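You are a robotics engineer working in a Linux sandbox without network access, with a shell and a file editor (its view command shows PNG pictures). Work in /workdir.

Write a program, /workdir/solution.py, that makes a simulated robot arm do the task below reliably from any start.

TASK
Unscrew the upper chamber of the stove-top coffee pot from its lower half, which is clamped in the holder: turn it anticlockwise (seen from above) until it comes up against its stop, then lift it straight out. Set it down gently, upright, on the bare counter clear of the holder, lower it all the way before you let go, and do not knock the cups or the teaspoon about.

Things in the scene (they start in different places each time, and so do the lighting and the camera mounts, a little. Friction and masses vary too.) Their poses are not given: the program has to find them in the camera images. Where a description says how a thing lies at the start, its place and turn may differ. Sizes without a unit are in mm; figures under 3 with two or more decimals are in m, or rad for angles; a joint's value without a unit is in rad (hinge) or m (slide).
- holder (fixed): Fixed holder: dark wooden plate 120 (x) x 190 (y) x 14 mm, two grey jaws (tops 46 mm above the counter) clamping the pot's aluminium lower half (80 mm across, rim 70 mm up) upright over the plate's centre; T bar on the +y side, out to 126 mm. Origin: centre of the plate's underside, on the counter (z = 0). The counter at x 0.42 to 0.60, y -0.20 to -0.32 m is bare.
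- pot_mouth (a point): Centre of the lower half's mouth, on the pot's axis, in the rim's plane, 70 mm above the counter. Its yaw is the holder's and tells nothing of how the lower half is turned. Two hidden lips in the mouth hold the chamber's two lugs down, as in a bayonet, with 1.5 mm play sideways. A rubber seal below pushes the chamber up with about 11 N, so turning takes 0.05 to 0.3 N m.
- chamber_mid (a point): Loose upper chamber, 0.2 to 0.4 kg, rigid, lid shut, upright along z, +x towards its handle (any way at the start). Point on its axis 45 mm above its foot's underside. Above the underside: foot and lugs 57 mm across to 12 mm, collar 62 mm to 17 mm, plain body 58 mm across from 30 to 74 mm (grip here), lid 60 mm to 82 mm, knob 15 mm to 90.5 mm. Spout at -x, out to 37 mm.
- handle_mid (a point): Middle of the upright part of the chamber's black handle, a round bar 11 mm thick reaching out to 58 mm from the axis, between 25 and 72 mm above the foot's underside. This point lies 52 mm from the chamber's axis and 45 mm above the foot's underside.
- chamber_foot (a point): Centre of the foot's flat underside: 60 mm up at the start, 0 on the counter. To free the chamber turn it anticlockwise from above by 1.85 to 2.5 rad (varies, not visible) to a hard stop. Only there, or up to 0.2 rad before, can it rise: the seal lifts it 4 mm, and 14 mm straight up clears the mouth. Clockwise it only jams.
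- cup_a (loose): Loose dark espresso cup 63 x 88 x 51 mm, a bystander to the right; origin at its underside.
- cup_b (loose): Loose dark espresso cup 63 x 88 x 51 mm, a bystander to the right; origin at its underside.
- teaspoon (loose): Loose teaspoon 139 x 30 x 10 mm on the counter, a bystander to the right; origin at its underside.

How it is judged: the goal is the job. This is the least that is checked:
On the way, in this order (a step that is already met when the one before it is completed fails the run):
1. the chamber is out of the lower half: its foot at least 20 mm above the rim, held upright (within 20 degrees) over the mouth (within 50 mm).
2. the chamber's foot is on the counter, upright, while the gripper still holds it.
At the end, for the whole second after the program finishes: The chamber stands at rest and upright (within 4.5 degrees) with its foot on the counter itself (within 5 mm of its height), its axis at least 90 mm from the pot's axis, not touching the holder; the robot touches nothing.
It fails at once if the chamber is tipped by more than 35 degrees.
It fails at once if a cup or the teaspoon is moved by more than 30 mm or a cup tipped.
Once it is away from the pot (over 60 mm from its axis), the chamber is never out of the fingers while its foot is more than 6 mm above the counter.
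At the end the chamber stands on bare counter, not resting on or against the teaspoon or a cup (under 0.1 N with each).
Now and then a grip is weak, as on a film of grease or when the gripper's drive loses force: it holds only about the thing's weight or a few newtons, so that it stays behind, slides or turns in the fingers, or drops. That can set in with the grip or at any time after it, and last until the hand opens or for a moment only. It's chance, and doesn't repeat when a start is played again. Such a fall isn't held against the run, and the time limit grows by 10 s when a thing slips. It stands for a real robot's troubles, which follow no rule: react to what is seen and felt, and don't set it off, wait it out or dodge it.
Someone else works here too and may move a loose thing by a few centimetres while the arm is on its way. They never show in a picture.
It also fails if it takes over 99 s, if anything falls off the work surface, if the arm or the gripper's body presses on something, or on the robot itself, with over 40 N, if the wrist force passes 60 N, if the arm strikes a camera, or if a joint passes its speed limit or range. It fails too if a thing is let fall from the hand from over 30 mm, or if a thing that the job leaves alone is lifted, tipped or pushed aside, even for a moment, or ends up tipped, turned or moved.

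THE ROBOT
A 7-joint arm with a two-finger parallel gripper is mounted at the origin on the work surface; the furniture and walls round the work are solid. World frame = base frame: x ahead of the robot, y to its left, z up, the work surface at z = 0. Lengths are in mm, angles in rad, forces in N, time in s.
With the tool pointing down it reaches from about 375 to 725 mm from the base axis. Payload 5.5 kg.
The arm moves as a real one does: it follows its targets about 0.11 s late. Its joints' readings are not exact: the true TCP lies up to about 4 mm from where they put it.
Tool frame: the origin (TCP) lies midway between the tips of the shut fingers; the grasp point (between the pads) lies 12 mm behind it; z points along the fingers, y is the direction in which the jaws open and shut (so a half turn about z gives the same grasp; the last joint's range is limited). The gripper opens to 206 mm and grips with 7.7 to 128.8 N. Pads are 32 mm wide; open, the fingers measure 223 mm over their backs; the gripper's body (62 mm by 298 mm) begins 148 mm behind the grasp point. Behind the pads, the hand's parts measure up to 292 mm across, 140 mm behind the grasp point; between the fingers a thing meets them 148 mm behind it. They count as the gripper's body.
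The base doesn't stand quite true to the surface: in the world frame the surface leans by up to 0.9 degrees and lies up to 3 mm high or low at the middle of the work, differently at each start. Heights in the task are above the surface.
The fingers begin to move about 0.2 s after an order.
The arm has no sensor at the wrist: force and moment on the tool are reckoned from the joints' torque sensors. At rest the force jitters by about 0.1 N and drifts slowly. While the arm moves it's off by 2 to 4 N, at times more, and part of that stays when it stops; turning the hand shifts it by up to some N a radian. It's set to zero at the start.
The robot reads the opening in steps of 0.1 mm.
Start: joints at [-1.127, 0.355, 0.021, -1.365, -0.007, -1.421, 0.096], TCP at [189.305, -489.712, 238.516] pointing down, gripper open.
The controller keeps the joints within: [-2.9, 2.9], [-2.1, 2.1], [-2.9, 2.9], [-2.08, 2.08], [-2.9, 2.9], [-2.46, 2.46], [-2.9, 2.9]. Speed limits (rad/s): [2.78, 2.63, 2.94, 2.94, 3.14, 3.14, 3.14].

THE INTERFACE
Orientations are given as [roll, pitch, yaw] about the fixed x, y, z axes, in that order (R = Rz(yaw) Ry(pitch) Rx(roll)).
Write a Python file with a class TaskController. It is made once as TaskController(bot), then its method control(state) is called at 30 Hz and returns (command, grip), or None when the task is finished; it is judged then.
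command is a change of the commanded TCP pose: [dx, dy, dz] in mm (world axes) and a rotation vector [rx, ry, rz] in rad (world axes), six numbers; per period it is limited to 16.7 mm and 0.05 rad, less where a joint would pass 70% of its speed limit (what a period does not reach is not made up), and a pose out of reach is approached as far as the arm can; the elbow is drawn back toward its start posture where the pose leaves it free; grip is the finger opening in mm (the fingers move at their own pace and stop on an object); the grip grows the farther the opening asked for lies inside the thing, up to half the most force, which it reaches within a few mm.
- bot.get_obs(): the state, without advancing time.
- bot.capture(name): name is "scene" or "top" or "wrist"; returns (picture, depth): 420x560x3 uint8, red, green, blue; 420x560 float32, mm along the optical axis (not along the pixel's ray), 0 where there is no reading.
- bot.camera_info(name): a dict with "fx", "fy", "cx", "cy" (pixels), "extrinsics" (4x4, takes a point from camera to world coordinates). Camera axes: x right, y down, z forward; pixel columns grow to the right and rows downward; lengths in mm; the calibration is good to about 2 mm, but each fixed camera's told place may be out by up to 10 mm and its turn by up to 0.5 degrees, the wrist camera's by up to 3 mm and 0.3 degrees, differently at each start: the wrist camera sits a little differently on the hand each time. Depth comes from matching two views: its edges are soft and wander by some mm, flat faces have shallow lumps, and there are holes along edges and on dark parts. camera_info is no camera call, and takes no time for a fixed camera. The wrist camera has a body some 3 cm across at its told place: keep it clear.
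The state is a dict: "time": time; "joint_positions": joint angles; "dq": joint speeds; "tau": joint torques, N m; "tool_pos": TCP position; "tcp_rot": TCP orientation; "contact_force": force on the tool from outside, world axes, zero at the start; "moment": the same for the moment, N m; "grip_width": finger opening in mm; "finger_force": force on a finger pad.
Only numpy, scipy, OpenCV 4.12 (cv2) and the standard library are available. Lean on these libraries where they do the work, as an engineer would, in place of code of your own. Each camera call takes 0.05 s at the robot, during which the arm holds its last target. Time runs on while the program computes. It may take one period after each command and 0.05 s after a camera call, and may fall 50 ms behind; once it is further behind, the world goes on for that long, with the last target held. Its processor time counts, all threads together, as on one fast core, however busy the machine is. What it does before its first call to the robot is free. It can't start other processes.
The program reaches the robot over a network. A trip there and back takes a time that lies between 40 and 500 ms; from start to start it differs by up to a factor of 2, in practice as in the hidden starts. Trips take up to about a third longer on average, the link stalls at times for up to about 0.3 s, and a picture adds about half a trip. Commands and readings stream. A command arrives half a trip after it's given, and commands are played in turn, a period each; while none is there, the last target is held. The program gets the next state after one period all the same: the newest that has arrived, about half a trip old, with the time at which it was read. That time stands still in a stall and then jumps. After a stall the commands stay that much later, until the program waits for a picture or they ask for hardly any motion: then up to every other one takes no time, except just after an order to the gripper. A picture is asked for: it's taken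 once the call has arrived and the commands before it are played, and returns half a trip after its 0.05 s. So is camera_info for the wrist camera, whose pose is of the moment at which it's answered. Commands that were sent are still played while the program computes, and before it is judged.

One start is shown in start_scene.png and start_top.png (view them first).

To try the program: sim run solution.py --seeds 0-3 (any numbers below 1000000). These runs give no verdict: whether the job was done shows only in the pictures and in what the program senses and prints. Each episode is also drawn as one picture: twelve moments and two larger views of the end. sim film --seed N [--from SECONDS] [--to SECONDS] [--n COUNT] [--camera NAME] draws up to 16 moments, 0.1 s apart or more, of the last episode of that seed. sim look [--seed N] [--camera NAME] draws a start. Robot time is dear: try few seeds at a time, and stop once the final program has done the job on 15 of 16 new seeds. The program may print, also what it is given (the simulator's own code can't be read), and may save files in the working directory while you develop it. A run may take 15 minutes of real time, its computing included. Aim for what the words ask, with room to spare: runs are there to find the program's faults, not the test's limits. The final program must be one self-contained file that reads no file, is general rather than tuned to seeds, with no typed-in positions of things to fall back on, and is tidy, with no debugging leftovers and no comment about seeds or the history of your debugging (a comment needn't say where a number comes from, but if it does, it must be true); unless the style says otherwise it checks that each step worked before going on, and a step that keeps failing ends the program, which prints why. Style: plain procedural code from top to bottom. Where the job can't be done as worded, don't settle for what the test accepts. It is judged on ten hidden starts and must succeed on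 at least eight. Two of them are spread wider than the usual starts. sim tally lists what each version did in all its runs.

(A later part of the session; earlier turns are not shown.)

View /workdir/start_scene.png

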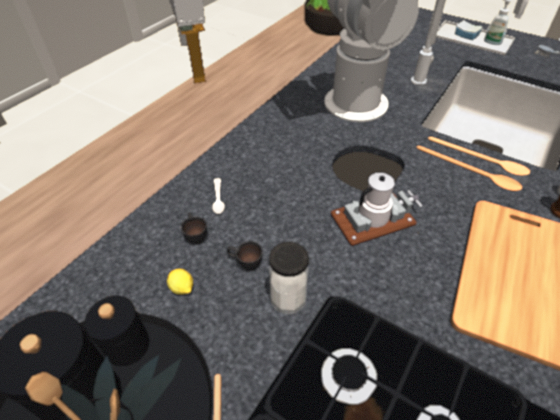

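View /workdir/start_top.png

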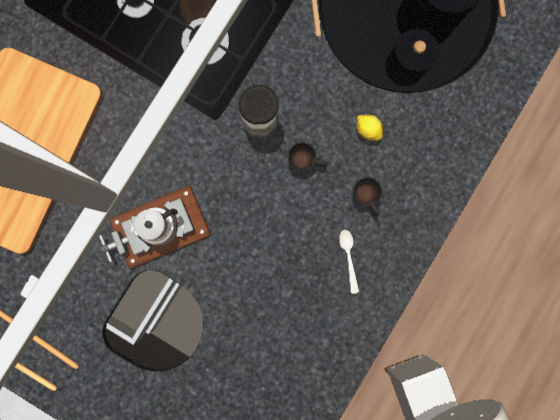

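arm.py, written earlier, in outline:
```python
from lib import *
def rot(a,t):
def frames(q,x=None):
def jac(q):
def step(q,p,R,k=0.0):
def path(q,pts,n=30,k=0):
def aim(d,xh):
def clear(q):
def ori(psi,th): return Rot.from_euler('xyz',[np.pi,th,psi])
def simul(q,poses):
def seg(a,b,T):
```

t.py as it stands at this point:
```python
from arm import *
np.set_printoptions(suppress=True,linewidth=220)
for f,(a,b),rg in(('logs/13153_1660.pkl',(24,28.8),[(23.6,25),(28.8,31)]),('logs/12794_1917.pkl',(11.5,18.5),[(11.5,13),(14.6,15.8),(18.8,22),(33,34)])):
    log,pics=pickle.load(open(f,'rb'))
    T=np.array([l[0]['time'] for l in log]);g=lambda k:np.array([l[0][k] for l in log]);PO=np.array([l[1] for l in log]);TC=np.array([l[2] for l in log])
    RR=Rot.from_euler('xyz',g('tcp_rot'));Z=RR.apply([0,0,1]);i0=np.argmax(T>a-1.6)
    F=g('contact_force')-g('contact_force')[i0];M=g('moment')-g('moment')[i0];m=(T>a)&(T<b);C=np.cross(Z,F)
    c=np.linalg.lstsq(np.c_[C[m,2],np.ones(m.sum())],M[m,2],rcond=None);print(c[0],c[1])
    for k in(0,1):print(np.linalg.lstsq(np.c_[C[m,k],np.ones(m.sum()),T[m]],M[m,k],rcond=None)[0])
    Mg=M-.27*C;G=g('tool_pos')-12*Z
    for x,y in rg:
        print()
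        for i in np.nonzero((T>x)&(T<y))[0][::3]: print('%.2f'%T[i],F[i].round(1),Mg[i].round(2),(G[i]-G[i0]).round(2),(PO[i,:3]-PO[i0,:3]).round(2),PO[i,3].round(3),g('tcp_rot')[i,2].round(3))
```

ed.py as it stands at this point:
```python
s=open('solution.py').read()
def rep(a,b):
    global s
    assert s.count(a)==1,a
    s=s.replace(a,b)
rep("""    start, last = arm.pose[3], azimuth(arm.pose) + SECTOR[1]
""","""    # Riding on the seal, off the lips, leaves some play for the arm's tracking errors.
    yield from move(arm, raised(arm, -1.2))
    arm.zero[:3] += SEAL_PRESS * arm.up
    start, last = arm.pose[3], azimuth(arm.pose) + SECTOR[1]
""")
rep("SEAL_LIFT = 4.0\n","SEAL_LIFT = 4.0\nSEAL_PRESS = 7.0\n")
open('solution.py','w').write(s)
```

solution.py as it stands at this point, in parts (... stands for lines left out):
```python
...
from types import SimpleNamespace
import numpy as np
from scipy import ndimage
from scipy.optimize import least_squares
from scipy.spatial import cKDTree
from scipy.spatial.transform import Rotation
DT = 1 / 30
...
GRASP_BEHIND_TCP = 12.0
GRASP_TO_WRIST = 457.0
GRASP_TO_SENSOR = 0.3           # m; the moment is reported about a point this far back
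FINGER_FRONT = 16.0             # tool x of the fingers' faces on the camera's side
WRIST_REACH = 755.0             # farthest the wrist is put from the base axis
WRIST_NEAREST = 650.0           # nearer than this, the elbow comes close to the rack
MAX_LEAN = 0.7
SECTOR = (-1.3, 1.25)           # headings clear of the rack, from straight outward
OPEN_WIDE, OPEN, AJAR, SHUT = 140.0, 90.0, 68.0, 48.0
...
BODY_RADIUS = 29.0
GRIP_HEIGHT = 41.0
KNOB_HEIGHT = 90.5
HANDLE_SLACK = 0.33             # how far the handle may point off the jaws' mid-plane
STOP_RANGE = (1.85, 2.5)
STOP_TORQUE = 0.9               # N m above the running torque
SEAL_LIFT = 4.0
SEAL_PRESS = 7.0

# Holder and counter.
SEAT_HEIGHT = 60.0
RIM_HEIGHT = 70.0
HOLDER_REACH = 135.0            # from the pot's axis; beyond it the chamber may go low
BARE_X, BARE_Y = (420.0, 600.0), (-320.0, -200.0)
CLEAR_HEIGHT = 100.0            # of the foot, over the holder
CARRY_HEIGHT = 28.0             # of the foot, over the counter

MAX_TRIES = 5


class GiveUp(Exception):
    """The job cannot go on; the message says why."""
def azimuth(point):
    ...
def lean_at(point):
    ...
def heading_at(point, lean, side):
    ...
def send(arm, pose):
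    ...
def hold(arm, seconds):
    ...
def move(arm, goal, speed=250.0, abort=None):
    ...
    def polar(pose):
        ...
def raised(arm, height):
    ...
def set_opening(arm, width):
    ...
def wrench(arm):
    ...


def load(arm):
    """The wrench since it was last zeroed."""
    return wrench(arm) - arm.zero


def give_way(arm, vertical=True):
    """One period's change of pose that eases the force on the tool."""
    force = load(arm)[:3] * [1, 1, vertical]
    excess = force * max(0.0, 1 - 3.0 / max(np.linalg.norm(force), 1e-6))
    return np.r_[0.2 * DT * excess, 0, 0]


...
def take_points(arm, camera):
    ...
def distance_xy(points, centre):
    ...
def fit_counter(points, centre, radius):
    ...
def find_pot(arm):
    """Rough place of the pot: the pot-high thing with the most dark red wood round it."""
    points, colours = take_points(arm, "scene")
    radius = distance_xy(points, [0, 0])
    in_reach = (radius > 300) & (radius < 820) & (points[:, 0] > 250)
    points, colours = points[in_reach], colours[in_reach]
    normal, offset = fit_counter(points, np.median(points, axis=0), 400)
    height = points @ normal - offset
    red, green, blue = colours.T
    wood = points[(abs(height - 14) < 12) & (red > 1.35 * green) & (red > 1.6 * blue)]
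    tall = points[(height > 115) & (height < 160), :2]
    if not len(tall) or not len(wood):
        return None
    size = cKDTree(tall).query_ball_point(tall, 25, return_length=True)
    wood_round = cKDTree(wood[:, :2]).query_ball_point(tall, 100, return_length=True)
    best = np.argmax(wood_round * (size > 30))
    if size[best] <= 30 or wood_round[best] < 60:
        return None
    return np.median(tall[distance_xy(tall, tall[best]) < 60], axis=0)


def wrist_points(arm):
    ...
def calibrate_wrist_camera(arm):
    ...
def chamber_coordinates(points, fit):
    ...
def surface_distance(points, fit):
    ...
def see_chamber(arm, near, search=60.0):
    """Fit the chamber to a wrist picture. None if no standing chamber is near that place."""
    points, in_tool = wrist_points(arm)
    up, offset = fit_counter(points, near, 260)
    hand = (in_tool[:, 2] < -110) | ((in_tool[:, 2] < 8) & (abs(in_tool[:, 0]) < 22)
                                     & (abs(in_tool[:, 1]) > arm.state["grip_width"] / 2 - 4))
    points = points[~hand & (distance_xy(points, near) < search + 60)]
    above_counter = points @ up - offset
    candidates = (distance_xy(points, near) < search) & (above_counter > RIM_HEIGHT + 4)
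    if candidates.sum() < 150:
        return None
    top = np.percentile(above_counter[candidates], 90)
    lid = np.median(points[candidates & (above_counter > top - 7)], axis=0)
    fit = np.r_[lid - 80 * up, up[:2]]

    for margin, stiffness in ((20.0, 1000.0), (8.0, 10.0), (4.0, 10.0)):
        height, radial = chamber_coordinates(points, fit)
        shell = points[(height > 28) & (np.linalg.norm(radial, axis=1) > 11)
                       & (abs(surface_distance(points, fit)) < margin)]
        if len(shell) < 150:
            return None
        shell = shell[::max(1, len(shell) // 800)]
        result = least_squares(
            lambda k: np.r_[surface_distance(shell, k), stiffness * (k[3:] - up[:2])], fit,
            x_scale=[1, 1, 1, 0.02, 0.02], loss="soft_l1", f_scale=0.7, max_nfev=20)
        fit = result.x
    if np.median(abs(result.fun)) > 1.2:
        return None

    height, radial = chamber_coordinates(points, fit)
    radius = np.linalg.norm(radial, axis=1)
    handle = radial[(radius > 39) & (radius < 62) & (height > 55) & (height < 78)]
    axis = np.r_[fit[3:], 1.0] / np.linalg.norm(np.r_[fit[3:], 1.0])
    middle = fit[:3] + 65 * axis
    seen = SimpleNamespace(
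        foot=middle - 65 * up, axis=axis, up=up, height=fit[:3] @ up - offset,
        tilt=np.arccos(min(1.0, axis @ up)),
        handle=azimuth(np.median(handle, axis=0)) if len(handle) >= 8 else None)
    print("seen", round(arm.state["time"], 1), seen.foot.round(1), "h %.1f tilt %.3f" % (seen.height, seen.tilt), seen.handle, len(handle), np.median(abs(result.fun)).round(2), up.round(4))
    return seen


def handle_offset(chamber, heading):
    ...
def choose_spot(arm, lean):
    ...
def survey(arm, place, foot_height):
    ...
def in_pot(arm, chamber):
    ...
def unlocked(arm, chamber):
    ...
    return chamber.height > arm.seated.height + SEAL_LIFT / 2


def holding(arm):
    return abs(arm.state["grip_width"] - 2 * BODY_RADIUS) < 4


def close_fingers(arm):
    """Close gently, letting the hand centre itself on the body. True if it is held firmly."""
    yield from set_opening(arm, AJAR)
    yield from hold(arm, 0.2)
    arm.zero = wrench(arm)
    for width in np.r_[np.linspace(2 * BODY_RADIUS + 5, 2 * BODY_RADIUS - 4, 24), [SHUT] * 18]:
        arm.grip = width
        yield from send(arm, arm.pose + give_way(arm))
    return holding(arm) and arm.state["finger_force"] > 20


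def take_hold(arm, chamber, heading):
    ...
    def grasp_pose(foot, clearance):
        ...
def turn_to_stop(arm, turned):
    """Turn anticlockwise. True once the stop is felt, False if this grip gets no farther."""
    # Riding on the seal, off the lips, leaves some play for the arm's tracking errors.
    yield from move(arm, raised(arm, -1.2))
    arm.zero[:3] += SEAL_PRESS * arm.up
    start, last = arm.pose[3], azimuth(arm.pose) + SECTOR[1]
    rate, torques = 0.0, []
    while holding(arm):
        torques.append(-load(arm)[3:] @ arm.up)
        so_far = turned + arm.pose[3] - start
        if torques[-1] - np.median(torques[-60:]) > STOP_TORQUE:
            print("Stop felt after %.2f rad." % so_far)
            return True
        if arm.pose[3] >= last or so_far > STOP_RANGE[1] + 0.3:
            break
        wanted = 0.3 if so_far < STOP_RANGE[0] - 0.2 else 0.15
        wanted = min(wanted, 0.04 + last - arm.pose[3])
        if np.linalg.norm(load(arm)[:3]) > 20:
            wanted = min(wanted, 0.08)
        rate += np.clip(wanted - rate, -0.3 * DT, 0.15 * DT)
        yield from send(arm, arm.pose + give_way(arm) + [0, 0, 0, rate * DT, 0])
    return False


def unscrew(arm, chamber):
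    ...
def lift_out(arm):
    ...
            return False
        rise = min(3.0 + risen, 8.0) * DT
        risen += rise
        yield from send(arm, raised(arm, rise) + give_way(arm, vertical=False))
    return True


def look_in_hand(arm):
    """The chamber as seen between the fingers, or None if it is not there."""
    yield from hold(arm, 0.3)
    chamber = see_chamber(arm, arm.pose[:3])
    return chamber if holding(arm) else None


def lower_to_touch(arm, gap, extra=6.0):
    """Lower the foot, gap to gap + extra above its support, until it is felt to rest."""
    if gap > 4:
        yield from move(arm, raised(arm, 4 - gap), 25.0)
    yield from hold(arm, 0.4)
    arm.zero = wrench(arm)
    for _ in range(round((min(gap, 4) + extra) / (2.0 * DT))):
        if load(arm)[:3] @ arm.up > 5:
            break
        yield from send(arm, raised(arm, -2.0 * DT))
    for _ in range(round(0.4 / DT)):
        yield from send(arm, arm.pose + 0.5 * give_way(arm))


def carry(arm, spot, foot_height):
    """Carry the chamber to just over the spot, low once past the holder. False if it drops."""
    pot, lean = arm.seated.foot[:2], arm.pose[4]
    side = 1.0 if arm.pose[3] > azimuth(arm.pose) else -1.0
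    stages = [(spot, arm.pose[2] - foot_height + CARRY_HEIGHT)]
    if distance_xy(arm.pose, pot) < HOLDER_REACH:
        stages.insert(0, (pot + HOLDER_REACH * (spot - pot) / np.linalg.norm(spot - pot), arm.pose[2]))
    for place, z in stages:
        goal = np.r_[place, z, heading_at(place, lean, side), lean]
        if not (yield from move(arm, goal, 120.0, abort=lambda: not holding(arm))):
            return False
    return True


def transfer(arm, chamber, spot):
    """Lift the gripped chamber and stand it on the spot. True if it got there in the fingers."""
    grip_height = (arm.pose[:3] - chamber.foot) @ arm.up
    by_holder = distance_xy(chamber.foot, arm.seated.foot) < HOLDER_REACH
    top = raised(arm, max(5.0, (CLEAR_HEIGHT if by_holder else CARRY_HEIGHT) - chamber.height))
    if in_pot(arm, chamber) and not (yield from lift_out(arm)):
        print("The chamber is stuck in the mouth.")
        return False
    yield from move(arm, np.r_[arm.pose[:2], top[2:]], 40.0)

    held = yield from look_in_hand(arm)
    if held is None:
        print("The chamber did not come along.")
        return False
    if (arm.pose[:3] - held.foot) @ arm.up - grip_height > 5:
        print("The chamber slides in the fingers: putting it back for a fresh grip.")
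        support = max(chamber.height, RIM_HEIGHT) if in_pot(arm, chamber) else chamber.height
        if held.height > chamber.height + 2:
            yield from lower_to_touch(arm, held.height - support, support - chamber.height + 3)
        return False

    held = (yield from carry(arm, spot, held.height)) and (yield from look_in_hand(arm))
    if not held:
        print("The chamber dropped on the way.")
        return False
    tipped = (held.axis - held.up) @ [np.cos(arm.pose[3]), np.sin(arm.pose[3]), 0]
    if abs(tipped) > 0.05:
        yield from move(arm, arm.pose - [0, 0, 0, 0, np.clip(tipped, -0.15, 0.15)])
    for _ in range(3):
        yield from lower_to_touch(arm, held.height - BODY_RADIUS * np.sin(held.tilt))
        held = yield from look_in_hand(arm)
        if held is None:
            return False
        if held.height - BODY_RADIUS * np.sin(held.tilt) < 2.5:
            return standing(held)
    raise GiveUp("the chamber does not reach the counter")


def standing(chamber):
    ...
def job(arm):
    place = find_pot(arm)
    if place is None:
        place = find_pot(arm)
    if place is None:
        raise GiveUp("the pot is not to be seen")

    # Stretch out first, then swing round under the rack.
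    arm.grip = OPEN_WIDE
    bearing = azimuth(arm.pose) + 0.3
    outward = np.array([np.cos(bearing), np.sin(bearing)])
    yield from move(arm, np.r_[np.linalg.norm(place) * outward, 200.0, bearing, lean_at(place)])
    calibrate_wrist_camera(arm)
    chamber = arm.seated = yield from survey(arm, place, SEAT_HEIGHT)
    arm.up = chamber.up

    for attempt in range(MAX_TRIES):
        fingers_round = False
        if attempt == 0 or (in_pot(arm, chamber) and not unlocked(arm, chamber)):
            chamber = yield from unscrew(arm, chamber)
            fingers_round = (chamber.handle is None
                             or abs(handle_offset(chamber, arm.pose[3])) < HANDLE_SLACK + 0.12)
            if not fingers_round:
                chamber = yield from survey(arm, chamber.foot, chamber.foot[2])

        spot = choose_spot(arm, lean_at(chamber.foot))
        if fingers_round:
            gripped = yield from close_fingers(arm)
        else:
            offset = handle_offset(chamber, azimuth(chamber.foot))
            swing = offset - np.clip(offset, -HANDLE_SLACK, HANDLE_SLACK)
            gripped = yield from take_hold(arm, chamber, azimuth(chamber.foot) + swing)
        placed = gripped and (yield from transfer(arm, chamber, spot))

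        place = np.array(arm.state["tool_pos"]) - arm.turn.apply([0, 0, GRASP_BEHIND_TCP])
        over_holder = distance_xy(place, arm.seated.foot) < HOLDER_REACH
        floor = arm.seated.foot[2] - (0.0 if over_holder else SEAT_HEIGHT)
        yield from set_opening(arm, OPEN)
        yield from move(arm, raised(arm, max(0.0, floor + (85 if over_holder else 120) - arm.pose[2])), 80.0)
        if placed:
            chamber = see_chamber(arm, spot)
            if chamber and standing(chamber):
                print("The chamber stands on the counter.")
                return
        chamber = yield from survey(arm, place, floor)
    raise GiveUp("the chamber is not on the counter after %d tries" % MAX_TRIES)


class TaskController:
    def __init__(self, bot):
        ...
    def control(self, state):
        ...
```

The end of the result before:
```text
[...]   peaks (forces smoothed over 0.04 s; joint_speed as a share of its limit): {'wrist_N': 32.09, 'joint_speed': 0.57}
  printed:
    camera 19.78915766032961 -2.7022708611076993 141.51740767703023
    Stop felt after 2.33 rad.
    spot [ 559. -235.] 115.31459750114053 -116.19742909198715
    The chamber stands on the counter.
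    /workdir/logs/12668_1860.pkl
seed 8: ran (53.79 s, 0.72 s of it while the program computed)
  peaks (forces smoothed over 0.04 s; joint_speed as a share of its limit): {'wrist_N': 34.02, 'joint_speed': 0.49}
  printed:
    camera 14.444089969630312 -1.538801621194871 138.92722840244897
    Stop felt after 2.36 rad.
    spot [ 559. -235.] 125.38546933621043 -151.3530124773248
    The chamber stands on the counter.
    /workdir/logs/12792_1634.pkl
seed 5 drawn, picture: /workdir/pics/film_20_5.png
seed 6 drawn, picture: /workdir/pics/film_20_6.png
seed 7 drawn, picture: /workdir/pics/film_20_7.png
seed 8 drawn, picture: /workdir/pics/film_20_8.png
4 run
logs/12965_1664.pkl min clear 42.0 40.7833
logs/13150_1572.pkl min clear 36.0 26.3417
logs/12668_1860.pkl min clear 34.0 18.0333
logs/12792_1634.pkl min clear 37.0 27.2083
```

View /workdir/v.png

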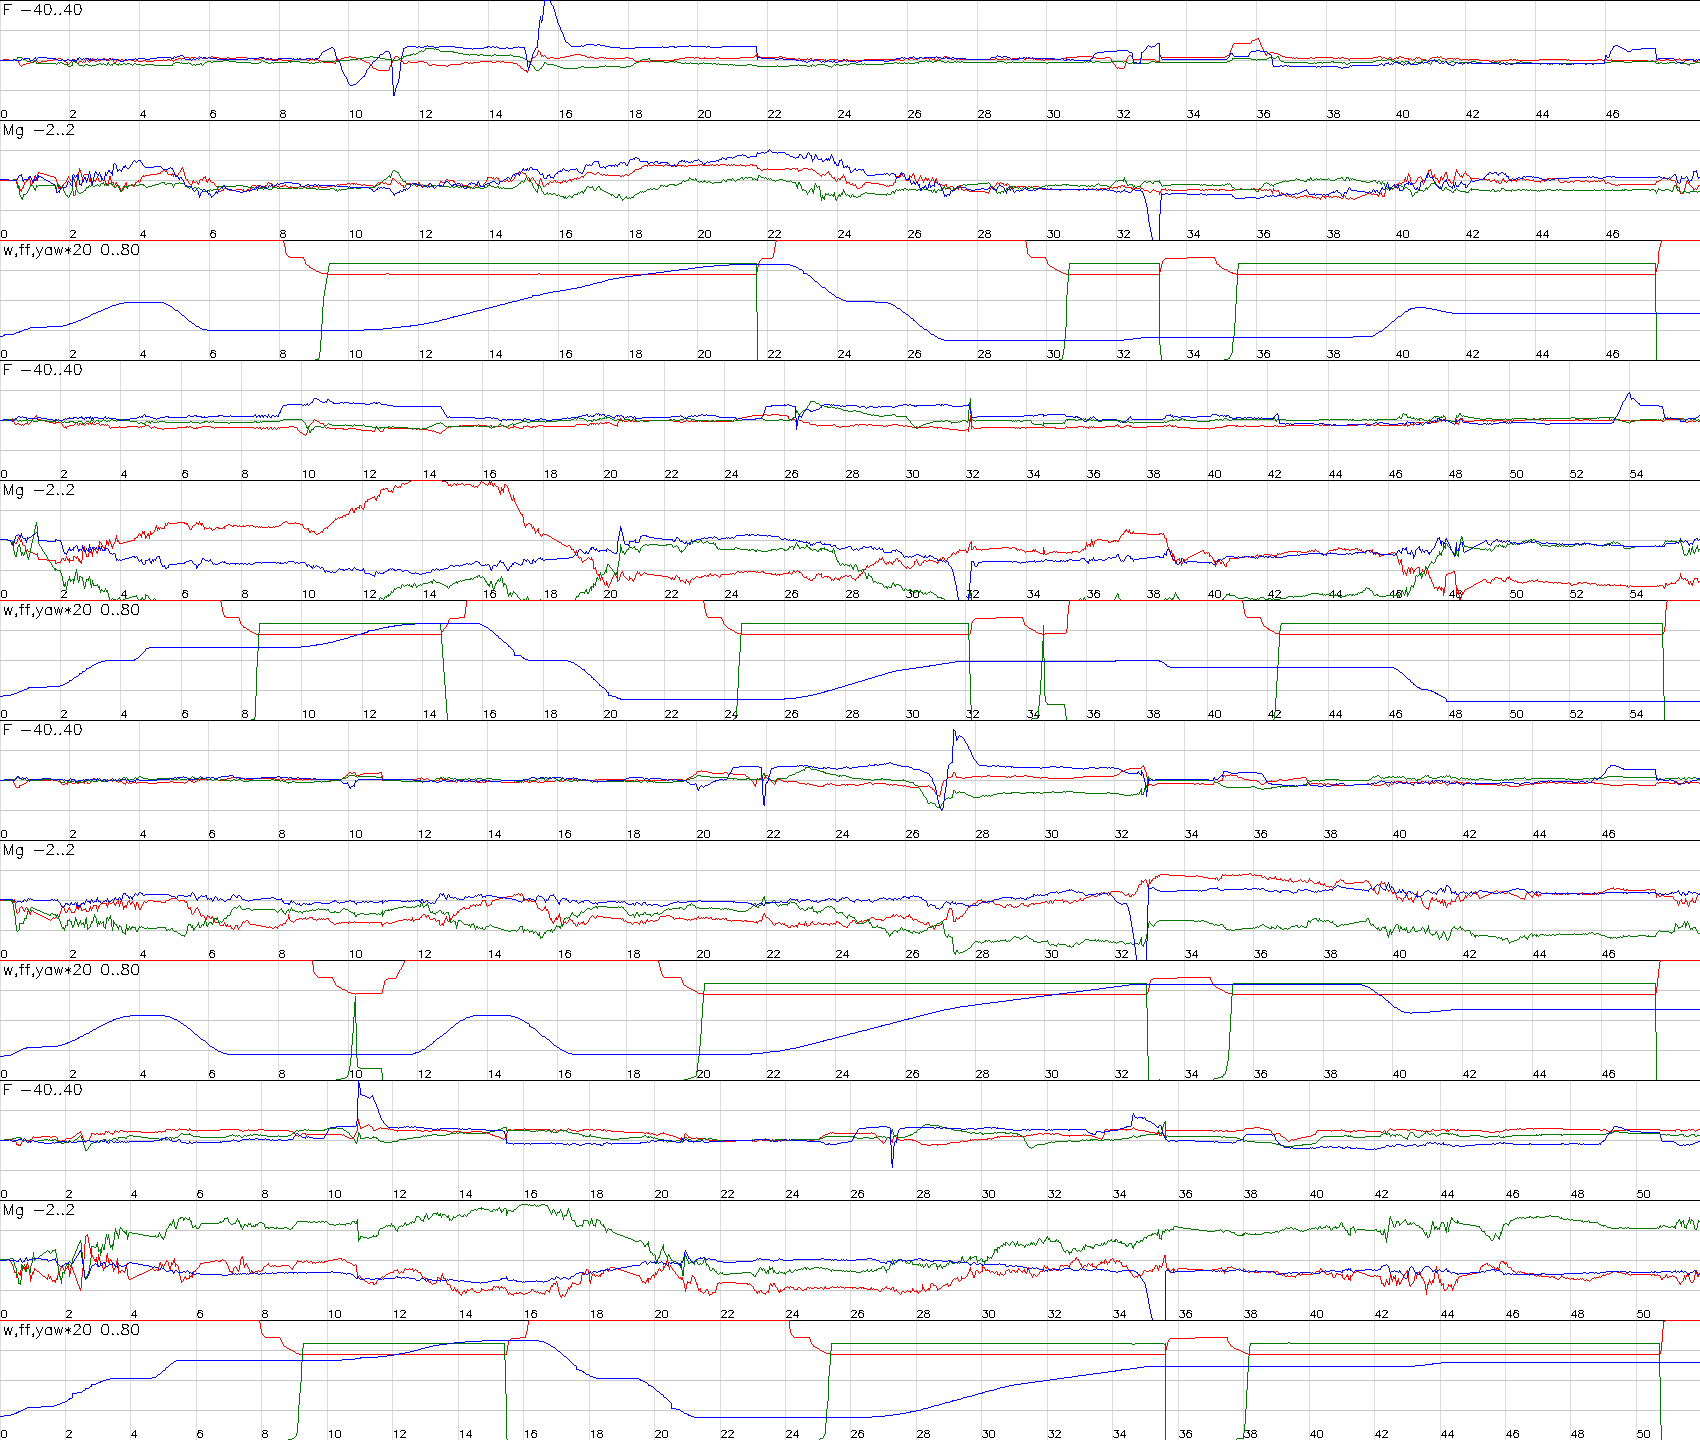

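```bash
cd /workdir; cat > t.py <<'E'
from arm import *
np.set_printoptions(suppress=True,linewidth=220)
for f,rg in(('logs/12965_1664.pkl',[(14.2,16.4)]),('logs/12668_1860.pkl',[(26,28.2)]),('logs/12792_1634.pkl',[(9.9,11.8)])):
    log,pics=pickle.load(open(f,'rb'))
    T=np.array([l[0]['time'] for l in log]);g=lambda k:np.array([l[0][k] for l in log]);PO=np.array([l[1] for l in log])
    Z=Rot.from_euler('xyz',g('tcp_rot')).apply([0,0,1]);G=g('tool_pos')-12*Z;F=g('contact_force');Q=g('joint_positions');DQ=g('dq')
    for x,y in rg:
        print();I=np.nonzero((T>x)&(T<y))[0];i0=I[0]
        for i in I[::3]: print('%.2f'%T[i],F[i].round(0),(G[i]-G[i0]).round(1),(PO[i,:3]-PO[i0,:3]).round(1),'d %.2f'%(PO[i,3]-np.arctan2(PO[i,1],PO[i,0])),(DQ[i]*1000).round())
E
python3 t.py
```

```text

14.22 [-1.  3.  9.] [0. 0. 0.] [0. 0. 0.] d -0.14 [  32.   12.   14.   18.  -59.  -24. -263.]
14.32 [-1.  3.  8.] [-0.  0.  0.] [-0.  0.  0.] d -0.11 [  32.   11.   10.   14.  -57.  -21. -264.]
14.42 [-1.  3.  8.] [0. 0. 0.] [-0.   0.1  0. ] d -0.08 [  32.    9.    8.   10.  -55.  -18. -264.]
14.52 [-2.  3.  8.] [0. 0. 0.] [-0.   0.1  0. ] d -0.05 [  33.    7.    6.    7.  -53.  -14. -264.]
14.62 [-2.  3.  8.] [0.  0.1 0. ] [-0.   0.1  0. ] d -0.02 [  33.    5.    3.    3.  -51.  -11. -265.]
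14.72 [-2.  3.  8.] [0.  0.1 0. ] [-0.1  0.2  0. ] d 0.01 [  34.    3.    1.   -0.  -50.   -8. -265.]
14.82 [-3.  2.  8.] [0.  0.1 0.1] [-0.1  0.2  0. ] d 0.04 [  34.    2.    0.    0.  -49.   -8. -265.]
14.92 [-4.  2.  9.] [0.1 0.1 0.3] [-0.1  0.2  0. ] d 0.07 [  33.   -0.    0.    1.  -48.   -7. -266.]
15.03 [-7.  1.  8.] [0.4 0.2 0.5] [-0.2  0.3  0. ] d 0.10 [  34.   -0.    0.    0.  -46.   -1. -265.]
15.12 [-8. -1. -3.] [0.7 0.4 0.7] [-0.2  0.3 -0. ] d 0.13 [  32.    1.    0.   -1.  -43.   -0. -266.]
15.22 [-2. -2. -2.] [0.7 0.5 0.6] [-0.3  0.3 -0.2] d 0.16 [  35.    0.    0.  -17.  -52.    1. -268.]
15.26 [ 1. -4.  4.] [0.6 0.5 0.5] [-0.3  0.3 -0.3] d 0.19 [  41.   -1.   -1.  -23.  -57.   -0. -276.]
15.42 [ 4. -7.  9.] [-0.6  2.  -0.8] [-0.3  0.2 -0.3] d 0.22 [  38.   -0.  -13.  -39.  -29.   21. -169.]
15.52 [ 2. -5. 25.] [-0.8  2.2 -1.1] [-0.3  0.2 -0.1] d 0.25 [  20.    0.  -10.   -1.  -16.   -1. -202.]
15.61 [ 3. -2. 44.] [-0.9  2.2 -1.2] [-0.2  0.1  0.3] d 0.28 [  32.   -3.  -13.  -17.  -33.    7. -248.]
15.72 [ 1. -3. 42.] [-1.   2.2 -1.2] [-0.2  0.1  0.9] d 0.30 [  36.  -12.  -17.  -35.  -35.   24. -266.]
15.82 [ 1. -3. 37.] [-1.1  2.2 -1.2] [-0.2  0.1  1.5] d 0.32 [  35.  -13.  -17.  -36.  -33.   25. -260.]
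15.92 [ 1. -4. 31.] [-1.1  2.2 -1.2] [-0.1  0.   2. ] d 0.34 [  32.  -12.  -20.  -33.  -25.   22. -239.]
16.02 [ 1. -5. 24.] [-1.2  2.2 -1.1] [-0.1 -0.   2.3] d 0.36 [  30.   -9.  -24.  -27.  -18.   19. -215.]
16.11 [ 1. -5. 18.] [-1.4  2.3 -1.1] [-0.1 -0.1  2.5] d 0.38 [  29.   -8.  -26.  -22.  -11.   18. -192.]
16.22 [ 2. -6. 13.] [-1.5  2.4 -1.1] [-0.1 -0.1  2.7] d 0.40 [  27.   -7.  -30.  -18.   -3.   17. -165.]
16.32 [ 3. -6. 10.] [-1.5  2.4 -1.1] [-0.  -0.2  2.7] d 0.42 [  27.   -7.  -31.  -17.   -1.   19. -162.]

26.03 [-4. -1.  9.] [0. 0. 0.] [0. 0. 0.] d -0.14 [  72.   27.    2.   46.  -92.  -51. -239.]
26.12 [-4. -2.  8.] [-0.  -0.1  0. ] [-0.  0.  0.] d -0.11 [  72.   24.    0.   40.  -91.  -45. -240.]
26.23 [-5. -2.  7.] [-0.  -0.3  0.1] [-0.1  0.   0. ] d -0.08 [  71.   21.   -1.   32.  -91.  -40. -241.]
26.31 [-5. -4.  7.] [-0.  -0.4  0.1] [-0.1  0.   0. ] d -0.05 [  71.   19.    0.   27.  -91.  -35. -240.]
26.43 [-4. -6.  6.] [-0.1 -0.5  0.1] [-0.1 -0.   0. ] d -0.02 [  70.   15.   -0.   19.  -89.  -29. -242.]
26.53 [ -5. -10.   5.] [-0.2 -0.5  0.1] [-0.2 -0.1  0. ] d 0.01 [  69.   11.   -0.   11.  -89.  -24. -242.]
26.63 [ -4. -15.   5.] [-0.3 -0.6  0. ] [-0.3 -0.2 -0. ] d 0.04 [  68.    8.   -0.    2.  -87.  -18. -242.]
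26.73 [ -5. -15.   2.] [-0.4 -0.7  0. ] [-0.3 -0.4 -0.1] d 0.07 [  69.    5.  -18.   -1.  -74.   -8. -244.]
26.82 [ -7. -16.  -3.] [-0.3 -0.9  0.1] [-0.4 -0.6 -0.2] d 0.10 [  71.    5.  -26.   -1.  -69.   -4. -247.]
26.93 [-10. -18. -12.] [ 0.  -1.1  0.1] [-0.6 -0.9 -0.4] d 0.13 [  70.    3.  -28.   -1.  -68.    0. -246.]
27.03 [ -6. -17. -20.] [ 0.2 -1.4  0.2] [-0.7 -1.2 -0.8] d 0.15 [  69.   -1.  -28.  -17.  -63.    3. -251.]
27.13 [ -0. -13. -11.] [-0.3 -1.4  0.1] [-0.8 -1.4 -1.2] d 0.18 [  72.   -1.  -29.  -26.  -59.    4. -252.]
27.23 [  2. -12.  10.] [-0.9 -1.4 -0.2] [-0.8 -1.6 -1.4] d 0.20 [  71.    0.  -38.  -32.  -56.   19. -239.]
27.33 [  2. -12.  12.] [-1.1 -1.6 -1.1] [-0.8 -1.8 -1.4] d 0.22 [  64.    0.  -46.  -49.  -42.   44. -216.]
27.43 [ 4. -8. 32.] [-1.5 -1.8 -1.7] [-0.7 -1.9 -1.2] d 0.25 [  61.  -12.  -45.  -33.  -34.   27. -192.]
27.53 [ 2. -8. 29.] [-1.5 -1.9 -1.7] [-0.7 -2.  -0.8] d 0.27 [  57.  -13.  -46.  -36.  -30.   30. -188.]
27.63 [ 1. -8. 28.] [-1.5 -2.1 -1.7] [-0.7 -2.1 -0.4] d 0.29 [  58.  -14.  -44.  -39.  -34.   32. -197.]
27.73 [ 1. -9. 25.] [-1.5 -2.2 -1.7] [-0.7 -2.2 -0.1] d 0.30 [  60.  -16.  -44.  -43.  -36.   35. -198.]
27.82 [  2. -10.  21.] [-1.5 -2.3 -1.6] [-0.6 -2.3  0.2] d 0.32 [  57.  -14.  -46.  -39.  -29.   34. -182.]
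27.86 [  2. -11.  20.] [-1.4 -2.4 -1.6] [-0.6 -2.5  0.4] d 0.33 [  55.  -14.  -46.  -38.  -26.   35. -175.]
28.03 [  3. -12.  12.] [-1.3 -2.5 -1.6] [-0.6 -2.6  0.6] d 0.35 [  47.  -10.  -49.  -24.   -9.   28. -140.]
28.12 [  2. -12.  10.] [-1.2 -2.6 -1.6] [-0.5 -2.8  0.6] d 0.37 [  44.  -10.  -49.  -26.   -9.   29. -141.]

9.93 [4. 7. 3.] [0. 0. 0.] [0. 0. 0.] d 0.60 [ 10.   5. -21.   7.  13.   2.  -8.]
10.03 [4. 8. 7.] [-0. -0. -0.] [-0.  -0.  -0.3] d 0.60 [ 10.   4. -21.   6.  12.   2.  -8.]
10.13 [4. 8. 8.] [-0.  -0.  -0.1] [-0.   0.  -0.3] d 0.60 [  9.   5. -21.   4.  12.   6.  -7.]
10.23 [4. 8. 9.] [-0.  -0.  -0.4] [-0.   0.1 -0.3] d 0.60 [  8.   5. -19.   2.  11.   7.  -7.]
10.33 [4. 8. 9.] [-0.  -0.  -0.6] [-0.1  0.1 -0.3] d 0.60 [  8.   4. -18.   4.  11.   4.  -8.]
10.43 [4. 8. 9.] [-0.  -0.  -0.6] [-0.1  0.2 -0.3] d 0.61 [ 10.   1. -17.  -0.   8.   5. -13.]
10.53 [3. 6. 9.] [ 0.1 -0.1 -0.5] [-0.1  0.2 -0.3] d 0.61 [ 12.  -0. -19.  -0.   0.   7. -25.]
10.62 [2. 5. 9.] [ 0.4 -0.3 -0.4] [-0.2  0.3 -0.2] d 0.62 [ 15.   0. -19.   0.  -1.  10. -34.]
10.73 [1. 2. 9.] [ 0.9 -0.3 -0.4] [-0.2  0.3 -0.2] d 0.63 [ 18.   0. -20.   0.  -0.  18. -44.]
10.82 [2. 0. 9.] [ 1.2 -0.2 -0.7] [-0.3  0.3 -0.2] d 0.64 [ 20.  -0. -22. -25.  -0.  31. -49.]
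10.92 [ 7. -1. 16.] [ 1.2 -0.1 -1.7] [-0.3  0.2 -0.2] d 0.65 [ 23.  -0. -25. -37.  -3.  30. -57.]
11.00 [ 9.  2. 33.] [ 0.9 -0.2 -1.7] [-0.2  0.2  0.2] d 0.67 [ 30. -12. -23. -30. -10.  28. -72.]
11.02 [ 8.  1. 30.] [ 0.9 -0.2 -1.7] [-0.2  0.2  0.6] d 0.67 [ 30. -14. -22. -36. -12.  32. -74.]
11.02 [ 8.  1. 30.] [ 0.9 -0.2 -1.7] [-0.1  0.2  1. ] d 0.68 [ 30. -14. -22. -36. -12.  32. -74.]
11.33 [ 9.  1. 28.] [ 0.7 -0.2 -1.8] [-0.1  0.2  1.4] d 0.69 [  0.  -0.  -1.   0.  -1.   1. -14.]
11.43 [ 7.  2. 27.] [ 0.8 -0.2 -1.7] [-0.1  0.2  1.8] d 0.70 [ 16. -11. -11. -27.  -8.  24. -65.]
11.52 [ 7.  1. 22.] [ 0.8 -0.2 -1.7] [-0.1  0.2  2.1] d 0.71 [ 27. -21. -19. -48. -12.  40. -65.]
11.63 [ 8. -1. 15.] [ 0.7 -0.1 -1.7] [-0.   0.1  2.3] d 0.72 [ 25. -17. -18. -39.  -9.  33. -64.]
11.72 [ 8. -1. 12.] [ 0.7  0.  -1.6] [-0.   0.1  2.4] d 0.73 [ 24. -15. -17. -35.  -8.  31. -63.]
```

```bash
cd /workdir; cat > ed.py <<'E'
import re
s=open('solution.py').read()
def rep(a,b):
    global s
    assert s.count(a)==1,a
    s=s.replace(a,b)
s=re.sub(r'    print\("(camera|seen|spot)".*\n','',s)
rep("    seen = SimpleNamespace(","    return SimpleNamespace(")
rep("else None)\n    return seen\n","else None)\n")
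rep("raised(arm, -1.2)","raised(arm, -1.0)")
rep("""    start, last = arm.pose[3], azimuth(arm.pose) + SECTOR[1]
""","""    start, outward = arm.pose[3], azimuth(arm.pose)
    last = outward + SECTOR[1]
""")
rep("""        wanted = 0.3 if so_far < STOP_RANGE[0] - 0.2 else 0.15
        wanted = min(wanted, 0.04 + last - arm.pose[3])
""","""        wanted = 0.3 if so_far < STOP_RANGE[0] - 0.2 else 0.15
        if -0.15 < arm.pose[3] - outward < 0.32:
            wanted = 0.12       # shoulder and elbow reverse here, and stick as they do
        wanted = min(wanted, 0.06 + 1.5 * (last - arm.pose[3]))
""")
rep("CARRY_HEIGHT = 28.0 ","CARRY_HEIGHT = 45.0 ")
rep("""    return holding(arm) and arm.state["finger_force"] > 20
""","""    if not holding_firmly(arm):
        print("The grip is not firm.")
    return holding_firmly(arm)
""")
rep('''def close_fingers(''','''def holding_firmly(arm):
    return holding(arm) and arm.state["finger_force"] > 20


def close_fingers(''')
a=s.index("def look_in_hand");b=s.index("def carry(")
s=s[:a]+'''def lower_to_touch(arm, gap, extra=6.0):
    """Lower the foot, gap to gap + extra above its support, until it is felt to rest."""
    arm.zero = wrench(arm)
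    if gap > 3:
        yield from move(arm, raised(arm, 3 - gap), 12.0, abort=lambda: pressed(arm, 8))
    if not pressed(arm, 8):
        yield from hold(arm, 0.3)
        for _ in range(round((min(gap, 3) + extra) / (2.0 * DT))):
            if pressed(arm, 6):
                break
            yield from send(arm, raised(arm, -2.0 * DT))
    for _ in range(round(0.4 / DT)):
        yield from send(arm, arm.pose + 0.5 * give_way(arm))


def look_in_hand(arm, most_gap):
    """The chamber as seen between the fingers, or None once it is safe to open them."""
    for _ in range(3):
        yield from hold(arm, 0.3)
        chamber = see_chamber(arm, arm.pose[:3])
        if not holding(arm):
            print("The chamber is out of the fingers.")
            return None
        if chamber:
            return chamber
    print("The chamber is held but not seen: lowering it by feel.")
    yield from lower_to_touch(arm, 0.0, most_gap + 6)
    return None


'''+s[b:]
rep('''def give_way(''','''def pressed(arm, force):
    return load(arm)[:3] @ arm.up > force


def give_way(''')
a=s.index("def transfer");b=s.index("def job(")
s=s[:a]+'''def pick_up(arm, chamber):
    """Lift the gripped chamber to carrying height. Returns it as seen there, or None."""
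    grip_height = (arm.pose[:3] - chamber.foot) @ arm.up
    by_holder = distance_xy(chamber.foot, arm.seated.foot) < HOLDER_REACH
    rise = max(5.0, (CLEAR_HEIGHT if by_holder else CARRY_HEIGHT) - chamber.height)
    top = raised(arm, rise)
    if in_pot(arm, chamber) and not (yield from lift_out(arm)):
        print("The chamber is stuck in the mouth.")
        return None
    yield from move(arm, raised(arm, top[2] - arm.pose[2]), 40.0)

    held = yield from look_in_hand(arm, rise)
    if held is None:
        return None
    if holding_firmly(arm) and (arm.pose[:3] - held.foot) @ arm.up - grip_height < 5:
        return held
    print("The grip is failing: putting the chamber back for a fresh one.")
    support = max(chamber.height, RIM_HEIGHT) if in_pot(arm, chamber) else chamber.height
    if held.height > chamber.height + 2:
        yield from lower_to_touch(arm, held.height - support, support - chamber.height + 3)
    return None


def standing(chamber):
    return abs(chamber.height) < 3.5 and chamber.tilt < 0.06


def set_down(arm):
    """Lower the chamber onto the counter. True if it stands there, still in the fingers."""
    gap, touched = CARRY_HEIGHT, False
    for _ in range(5):
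        held = yield from look_in_hand(arm, gap)
        if held is None:
            return False
        gap = held.height - BODY_RADIUS * np.sin(held.tilt)
        if touched and gap < 2.5:
            return standing(held)
        if gap > 16:
            goal = raised(arm, 11 - gap)
            tipped = (held.axis - held.up) @ [np.cos(goal[3]), np.sin(goal[3]), 0]
            if abs(tipped) > 0.05:
                goal[4] -= np.clip(tipped, -0.15, 0.15)
            arm.zero = wrench(arm)
            yield from move(arm, goal, 35.0, abort=lambda: pressed(arm, 10))
        else:
            yield from lower_to_touch(arm, gap)
            touched = True
    raise GiveUp("the chamber does not reach the counter")


'''+s[b:]
rep("""        placed = gripped and (yield from transfer(arm, chamber, spot))
""","""        held = gripped and (yield from pick_up(arm, chamber))
        placed = held and (yield from carry(arm, spot, held.height)) and (yield from set_down(arm))
""")
rep("""not holding(arm))):
            return False""","""not holding(arm))):
            print("The chamber dropped on the way.")
            return False""")
open('solution.py','w').write(s)
E
python3 ed.py
cat > t.py <<'E'
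import glob,pickle,numpy as np,solution as S
from types import SimpleNamespace as N
for f in glob.glob('logs/*.pkl'):
    n,a,c,st=pickle.load(open(f,'rb'))[1][0]
    arm=N(bot=N(capture=lambda n:a,camera_info=lambda n:c))
    xy=S.find_pot(arm);P,C=S.take_points(arm,'scene');nm,o=S.fit_counter(P,xy,300);h=P@nm-o
    rg=C[:,0]/(C[:,1]+1);d=S.distance_xy(P,xy)
    w=(abs(h-14)<12)&(rg>1.3)&(d<100);b=(abs(h-14)<12)&(S.distance_xy(P,[680,300])<70);t=(h>115)&(h<160)&(d<40)
    oth=(h>115)&(h<160)&(d>80)&(P[:,0]>250)&(S.distance_xy(P,[0,0])<820)&(S.distance_xy(P,[770,-190])>70)
    print(xy.round(),w.sum(),np.percentile(rg[w],[10,50,90]).round(2),'board',np.percentile(rg[b],[10,50,99]).round(2),'lid',t.sum(),np.percentile(rg[t],[50,95]).round(2),'other',oth.sum(),np.median(P[oth],0).round() if oth.any() else '')
E
python3 t.py
```

```text
[632.  45.] 933 [1.42 1.55 1.59] board [1.27 1.32 1.43] lid 340 [0.99 1.  ] other 0 
[585.  35.] 967 [1.43 1.52 1.56] board [1.24 1.29 1.4 ] lid 363 [1.   1.02] other 0 
[570. -40.] 805 [1.41 1.53 1.58] board [1.14 1.19 1.34] lid 256 [1.01 1.03] other 0 
[606.  84.] 1023 [1.45 1.56 1.6 ] board [1.2  1.26 1.38] lid 394 [0.98 1.  ] other 0 
[534. -15.] 763 [1.39 1.48 1.51] board [1.17 1.22 1.36] lid 240 [1.01 1.03] other 0 
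[692. -54.] 1145 [1.45 1.57 1.61] board [1.14 1.19 1.34] lid 457 [1.01 1.05] other 0 
[581.  27.] 992 [1.45 1.61 1.65] board [1.21 1.26 1.39] lid 304 [1.   1.01] other 0 
[481. 116.] 782 [1.43 1.55 1.59] board [1.28 1.33 1.44] lid 284 [0.99 0.99] other 0
```

```bash
cd /workdir; cat > ed.py <<'E'
s=open('solution.py').read()
a="tall = points[(height > 115) & (height < 160), :2]"
assert a in s
s=s.replace(a,"tall = points[(height > 115) & (height < 160) & (red < 1.2 * green), :2]").replace("the pot-high thing with","the grey, pot-high thing with")
open('solution.py','w').write(s)
E
python3 ed.py
cat > inj.py <<'E'

_T2=TaskController
_see=see_chamber
def see_chamber(arm,*a,**k):
    c=_see(arm,*a,**k);print('seen %.1f'%arm.state['time'],c and (c.foot.round(1),round(c.height,1),round(c.tilt,3),c.handle));return c
class TaskController(_T2):
    a=b=0
    def control(s,st):
        r=super().control(st);arm=s.arm
        if r is None or arm.seated is None: return r
        d=distance_xy(arm.pose,arm.seated.foot);g=r[1]
        if s.a==0 and g==SHUT and d<10 and arm.pose[2]-arm.seated.foot[2]>GRIP_HEIGHT+9: s.a=1;print('inject lift',st['time'])
        if s.a==1:
            if g==SHUT: return r[0],61
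            s.a=2
        if g==SHUT and d>215 and s.b<18:
            s.b+=1;return r[0],66
        return r
E
cat solution.py tail.py inj.py > dev.py; sim run dev.py --seeds 9-10
```

```text
seed 9: stopped at 72.42 s: the program stopped with an error, or used up its computing time (72.42 s, 0.88 s of it while the program computed)
  peaks (forces smoothed over 0.04 s; joint_speed as a share of its limit): {'wrist_N': 37.99, 'joint_speed': 0.53}
  printed:
    Traceback (most recent call last):
      File "/workdir/dev.py", line 630, in control
        if g==SHUT and d>215 and s.b<18:
                                 ^^^^^^
    TypeError: '<' not supported between instances of '_Bot' and 'int'
    seen 3.9 (array([612.4,  -3.8,  57.6]), np.float64(60.0), np.float64(0.011), np.float64(-0.6684398267082645))
    seen 6.3 (array([610.4,  -5.7,  57.6]), np.float64(60.1), np.float64(0.01), np.float64(-0.7231202509984745))
    seen 27.2 (array([611. ,  -5.7,  63.1]), np.float64(64.1), np.float64(0.015), np.float64(1.4451252415749962))
    seen 30.0 (array([608.5,  -5. ,  59.5]), np.float64(64.2), np.float64(0.015), np.float64(1.490916968706761))
    seen 39.0 (array([611.3,  -4.2,  63.3]), np.float64(64.1), np.float64(0.013), np.float64(1.5189290334927152))
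    seen 42.0 (array([609.8,  -3.7,  61.5]), np.float64(64.1), np.float64(0.014), np.float64(1.524000703193825))
    Stop felt after 2.26 rad.
    seen 47.6 (array([610.3,  -3.5,  61.2]), np.float64(64.0), np.float64(0.011), None)
    inject lift 51.0333
    seen 52.7 (array([611.8,  -9.5,  63.3]), np.float64(66.2), np.float64(0.103), np.float64(1.5795987977230699))
    The grip is failing: putting the chamber back for a fresh one.
    seen 60.3 (array([612.8,  -8.5,  63.3]), np.float64(66.3), np.float64(0.098), np.float64(1.577106530137486))
    seen 63.6 (array([611.6, -10.2,  63.4]), np.float64(66.2), np.float64(0.109), np.float64(1.5781258827899345))
    seen 69.8 (array([612.1, -10.1,  98.1]), np.float64(101.1), np.float64(0.108), None)
seed 10: stopped at 44.99 s: the program stopped with an error, or used up its computing time (44.99 s, 0.43 s of it while the program computed)
  peaks (forces smoothed over 0.04 s; joint_speed as a share of its limit): {'wrist_N': 44.22, 'joint_speed': 0.47}
  printed:
    Traceback (most recent call last):
      File "/workdir/dev.py", line 630, in control
        if g==SHUT and d>215 and s.b<18:
                                 ^^^^^^
    TypeError: '<' not supported between instances of '_Bot' and 'int'
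    seen 4.0 (array([553.2,  33.6,  59.8]), np.float64(60.1), np.float64(0.013), np.float64(-1.3539304277252975))
    seen 7.2 (array([553.7,  33.1,  61.1]), np.float64(60.1), np.float64(0.008), np.float64(-1.4114243105813307))
    Stop felt after 2.31 rad.
    seen 25.2 (array([553.3,  30.6,  64.4]), np.float64(64.1), np.float64(0.005), np.float64(0.7915282590699279))
    inject lift 28.9083
    seen 30.6 (array([553. ,  31.2,  63.9]), np.float64(64.1), np.float64(0.002), np.float64(0.7409053294319472))
    The grip is failing: putting the chamber back for a fresh one.
    seen 34.6 (array([554.1,  32.9,  66.5]), np.float64(64.2), np.float64(0.012), np.float64(0.6615875675296661))
    seen 36.5 (array([553.6,  33.8,  64.9]), np.float64(64.3), np.float64(0.012), np.float64(0.671263521394912))
    seen 42.8 (array([554.6,  33.2, 101.4]), np.float64(100.9), np.float64(0.032), np.float64(0.6740963994390299))
seed 9 drawn, picture: /workdir/pics/film_22_9.png
seed 10 drawn, picture: /workdir/pics/film_22_10.png
2 run
```

```bash
cd /workdir; ls -t logs | head -3; sed -i 's/s\.b<18/s.n<18/; s/s\.b+=1/s.n+=1/; s/a=b=0/a=n=0/' inj.py
cat > t.py <<'E'
from arm import *
from multiprocessing import Pool
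S=[189,-490,238,-1.2,0]
def ev(xy,lo=-1.38,hi=1.33):
    r=np.hypot(*xy);az=np.arctan2(xy[1],xy[0]);th=np.arcsin(np.clip((755-r)/457,0,.644))
    P=lambda z,d:[*(xy-12*np.sin(th)*np.array([np.cos(az+d),np.sin(az+d)])),z-12*np.cos(th),az+d,th]
    s=lambda a,b,T:np.array([P(*x) for x in seg(a,b,T)])
    top=lo+np.pi-.66
    segs=[('in',np.vstack([pseg(S,[r*np.cos(-.9),r*np.sin(-.9),190,-.9,th],1.),pseg([r*np.cos(-.9),r*np.sin(-.9),190,-.9,th],P(185,0),2.),s([185,0],[185,0],.8)])),
     ('tohi',np.vstack([s([185,0],[141,top],top/.65),s([141,top],[141,top],.8),s([141,top],[101,top],.9),s([101,top],[101,top],2.5),s([101,top],[101,hi],2)])),
     ('back',s([101,hi],[185,0],2)),
     ('tolo',np.vstack([s([185,0],[141,lo],2.1),s([141,lo],[141,lo],.8),s([141,lo],[101,lo],.9),s([101,lo],[101,lo],3)])),
     ('liftlo',np.vstack([s([101,lo],[145,lo],3),s([145,lo],[145,lo],1),s([145,lo],[101,lo],2)])),
     ('turn',np.vstack([np.array([P(101,d) for d in np.linspace(lo,hi,270)]),s([101,hi],[101,hi],3),s([101,hi],[145,hi],3)]))]
    q=Q0;o=''
    for n,W in segs:
        Q=simul(q,W);q=Q[-1];o+=' %s %3d'%(n,min(clear(x) for x in Q[::5]))
    return '%-12s th %.2f'%(xy,th)+o
with Pool(4) as p:
    for o in p.map(ev,[(x,y) for x in(410,450,500,560,620) for y in(-80,40,170)]):print(o)
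E
OMP_NUM_THREADS=1 python3 t.py
```

```text
12792_1634.pkl
13150_1572.pkl
12668_1860.pkl
(410, -80)   th 0.70 in  60 tohi  20 back  45 tolo  31 liftlo  49 turn  30
(410, 40)    th 0.70 in  50 tohi  15 back  42 tolo  20 liftlo   2 turn  16
(410, 170)   th 0.70 in  66 tohi  28 back  56 tolo  28 liftlo  10 turn  24
(450, -80)   th 0.70 in  66 tohi  39 back  62 tolo  39 liftlo  56 turn  47
(450, 40)    th 0.70 in  66 tohi  34 back  59 tolo  30 liftlo  12 turn  26
(450, 170)   th 0.64 in  66 tohi  35 back  60 tolo  29 liftlo  12 turn  26
(500, -80)   th 0.58 in  66 tohi  36 back  57 tolo  29 liftlo  25 turn  35
(500, 40)    th 0.59 in  66 tohi  35 back  57 tolo  27 liftlo  11 turn  24
(500, 170)   th 0.52 in  66 tohi  33 back  56 tolo  27 liftlo  12 turn  24
(560, -80)   th 0.43 in  66 tohi  37 back  58 tolo  30 liftlo  16 turn  27
(560, 40)    th 0.44 in  66 tohi  36 back  58 tolo  30 liftlo  15 turn  27
(560, 170)   th 0.38 in  66 tohi  36 back  58 tolo  33 liftlo  20 turn  30
(620, -80)   th 0.29 in  66 tohi  44 back  63 tolo  43 liftlo  30 turn  40
(620, 40)    th 0.30 in  66 tohi  42 back  62 tolo  42 liftlo  29 turn  39
(620, 170)   th 0.25 in  66 tohi  45 back  66 tolo  49 liftlo  37 turn  46
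```

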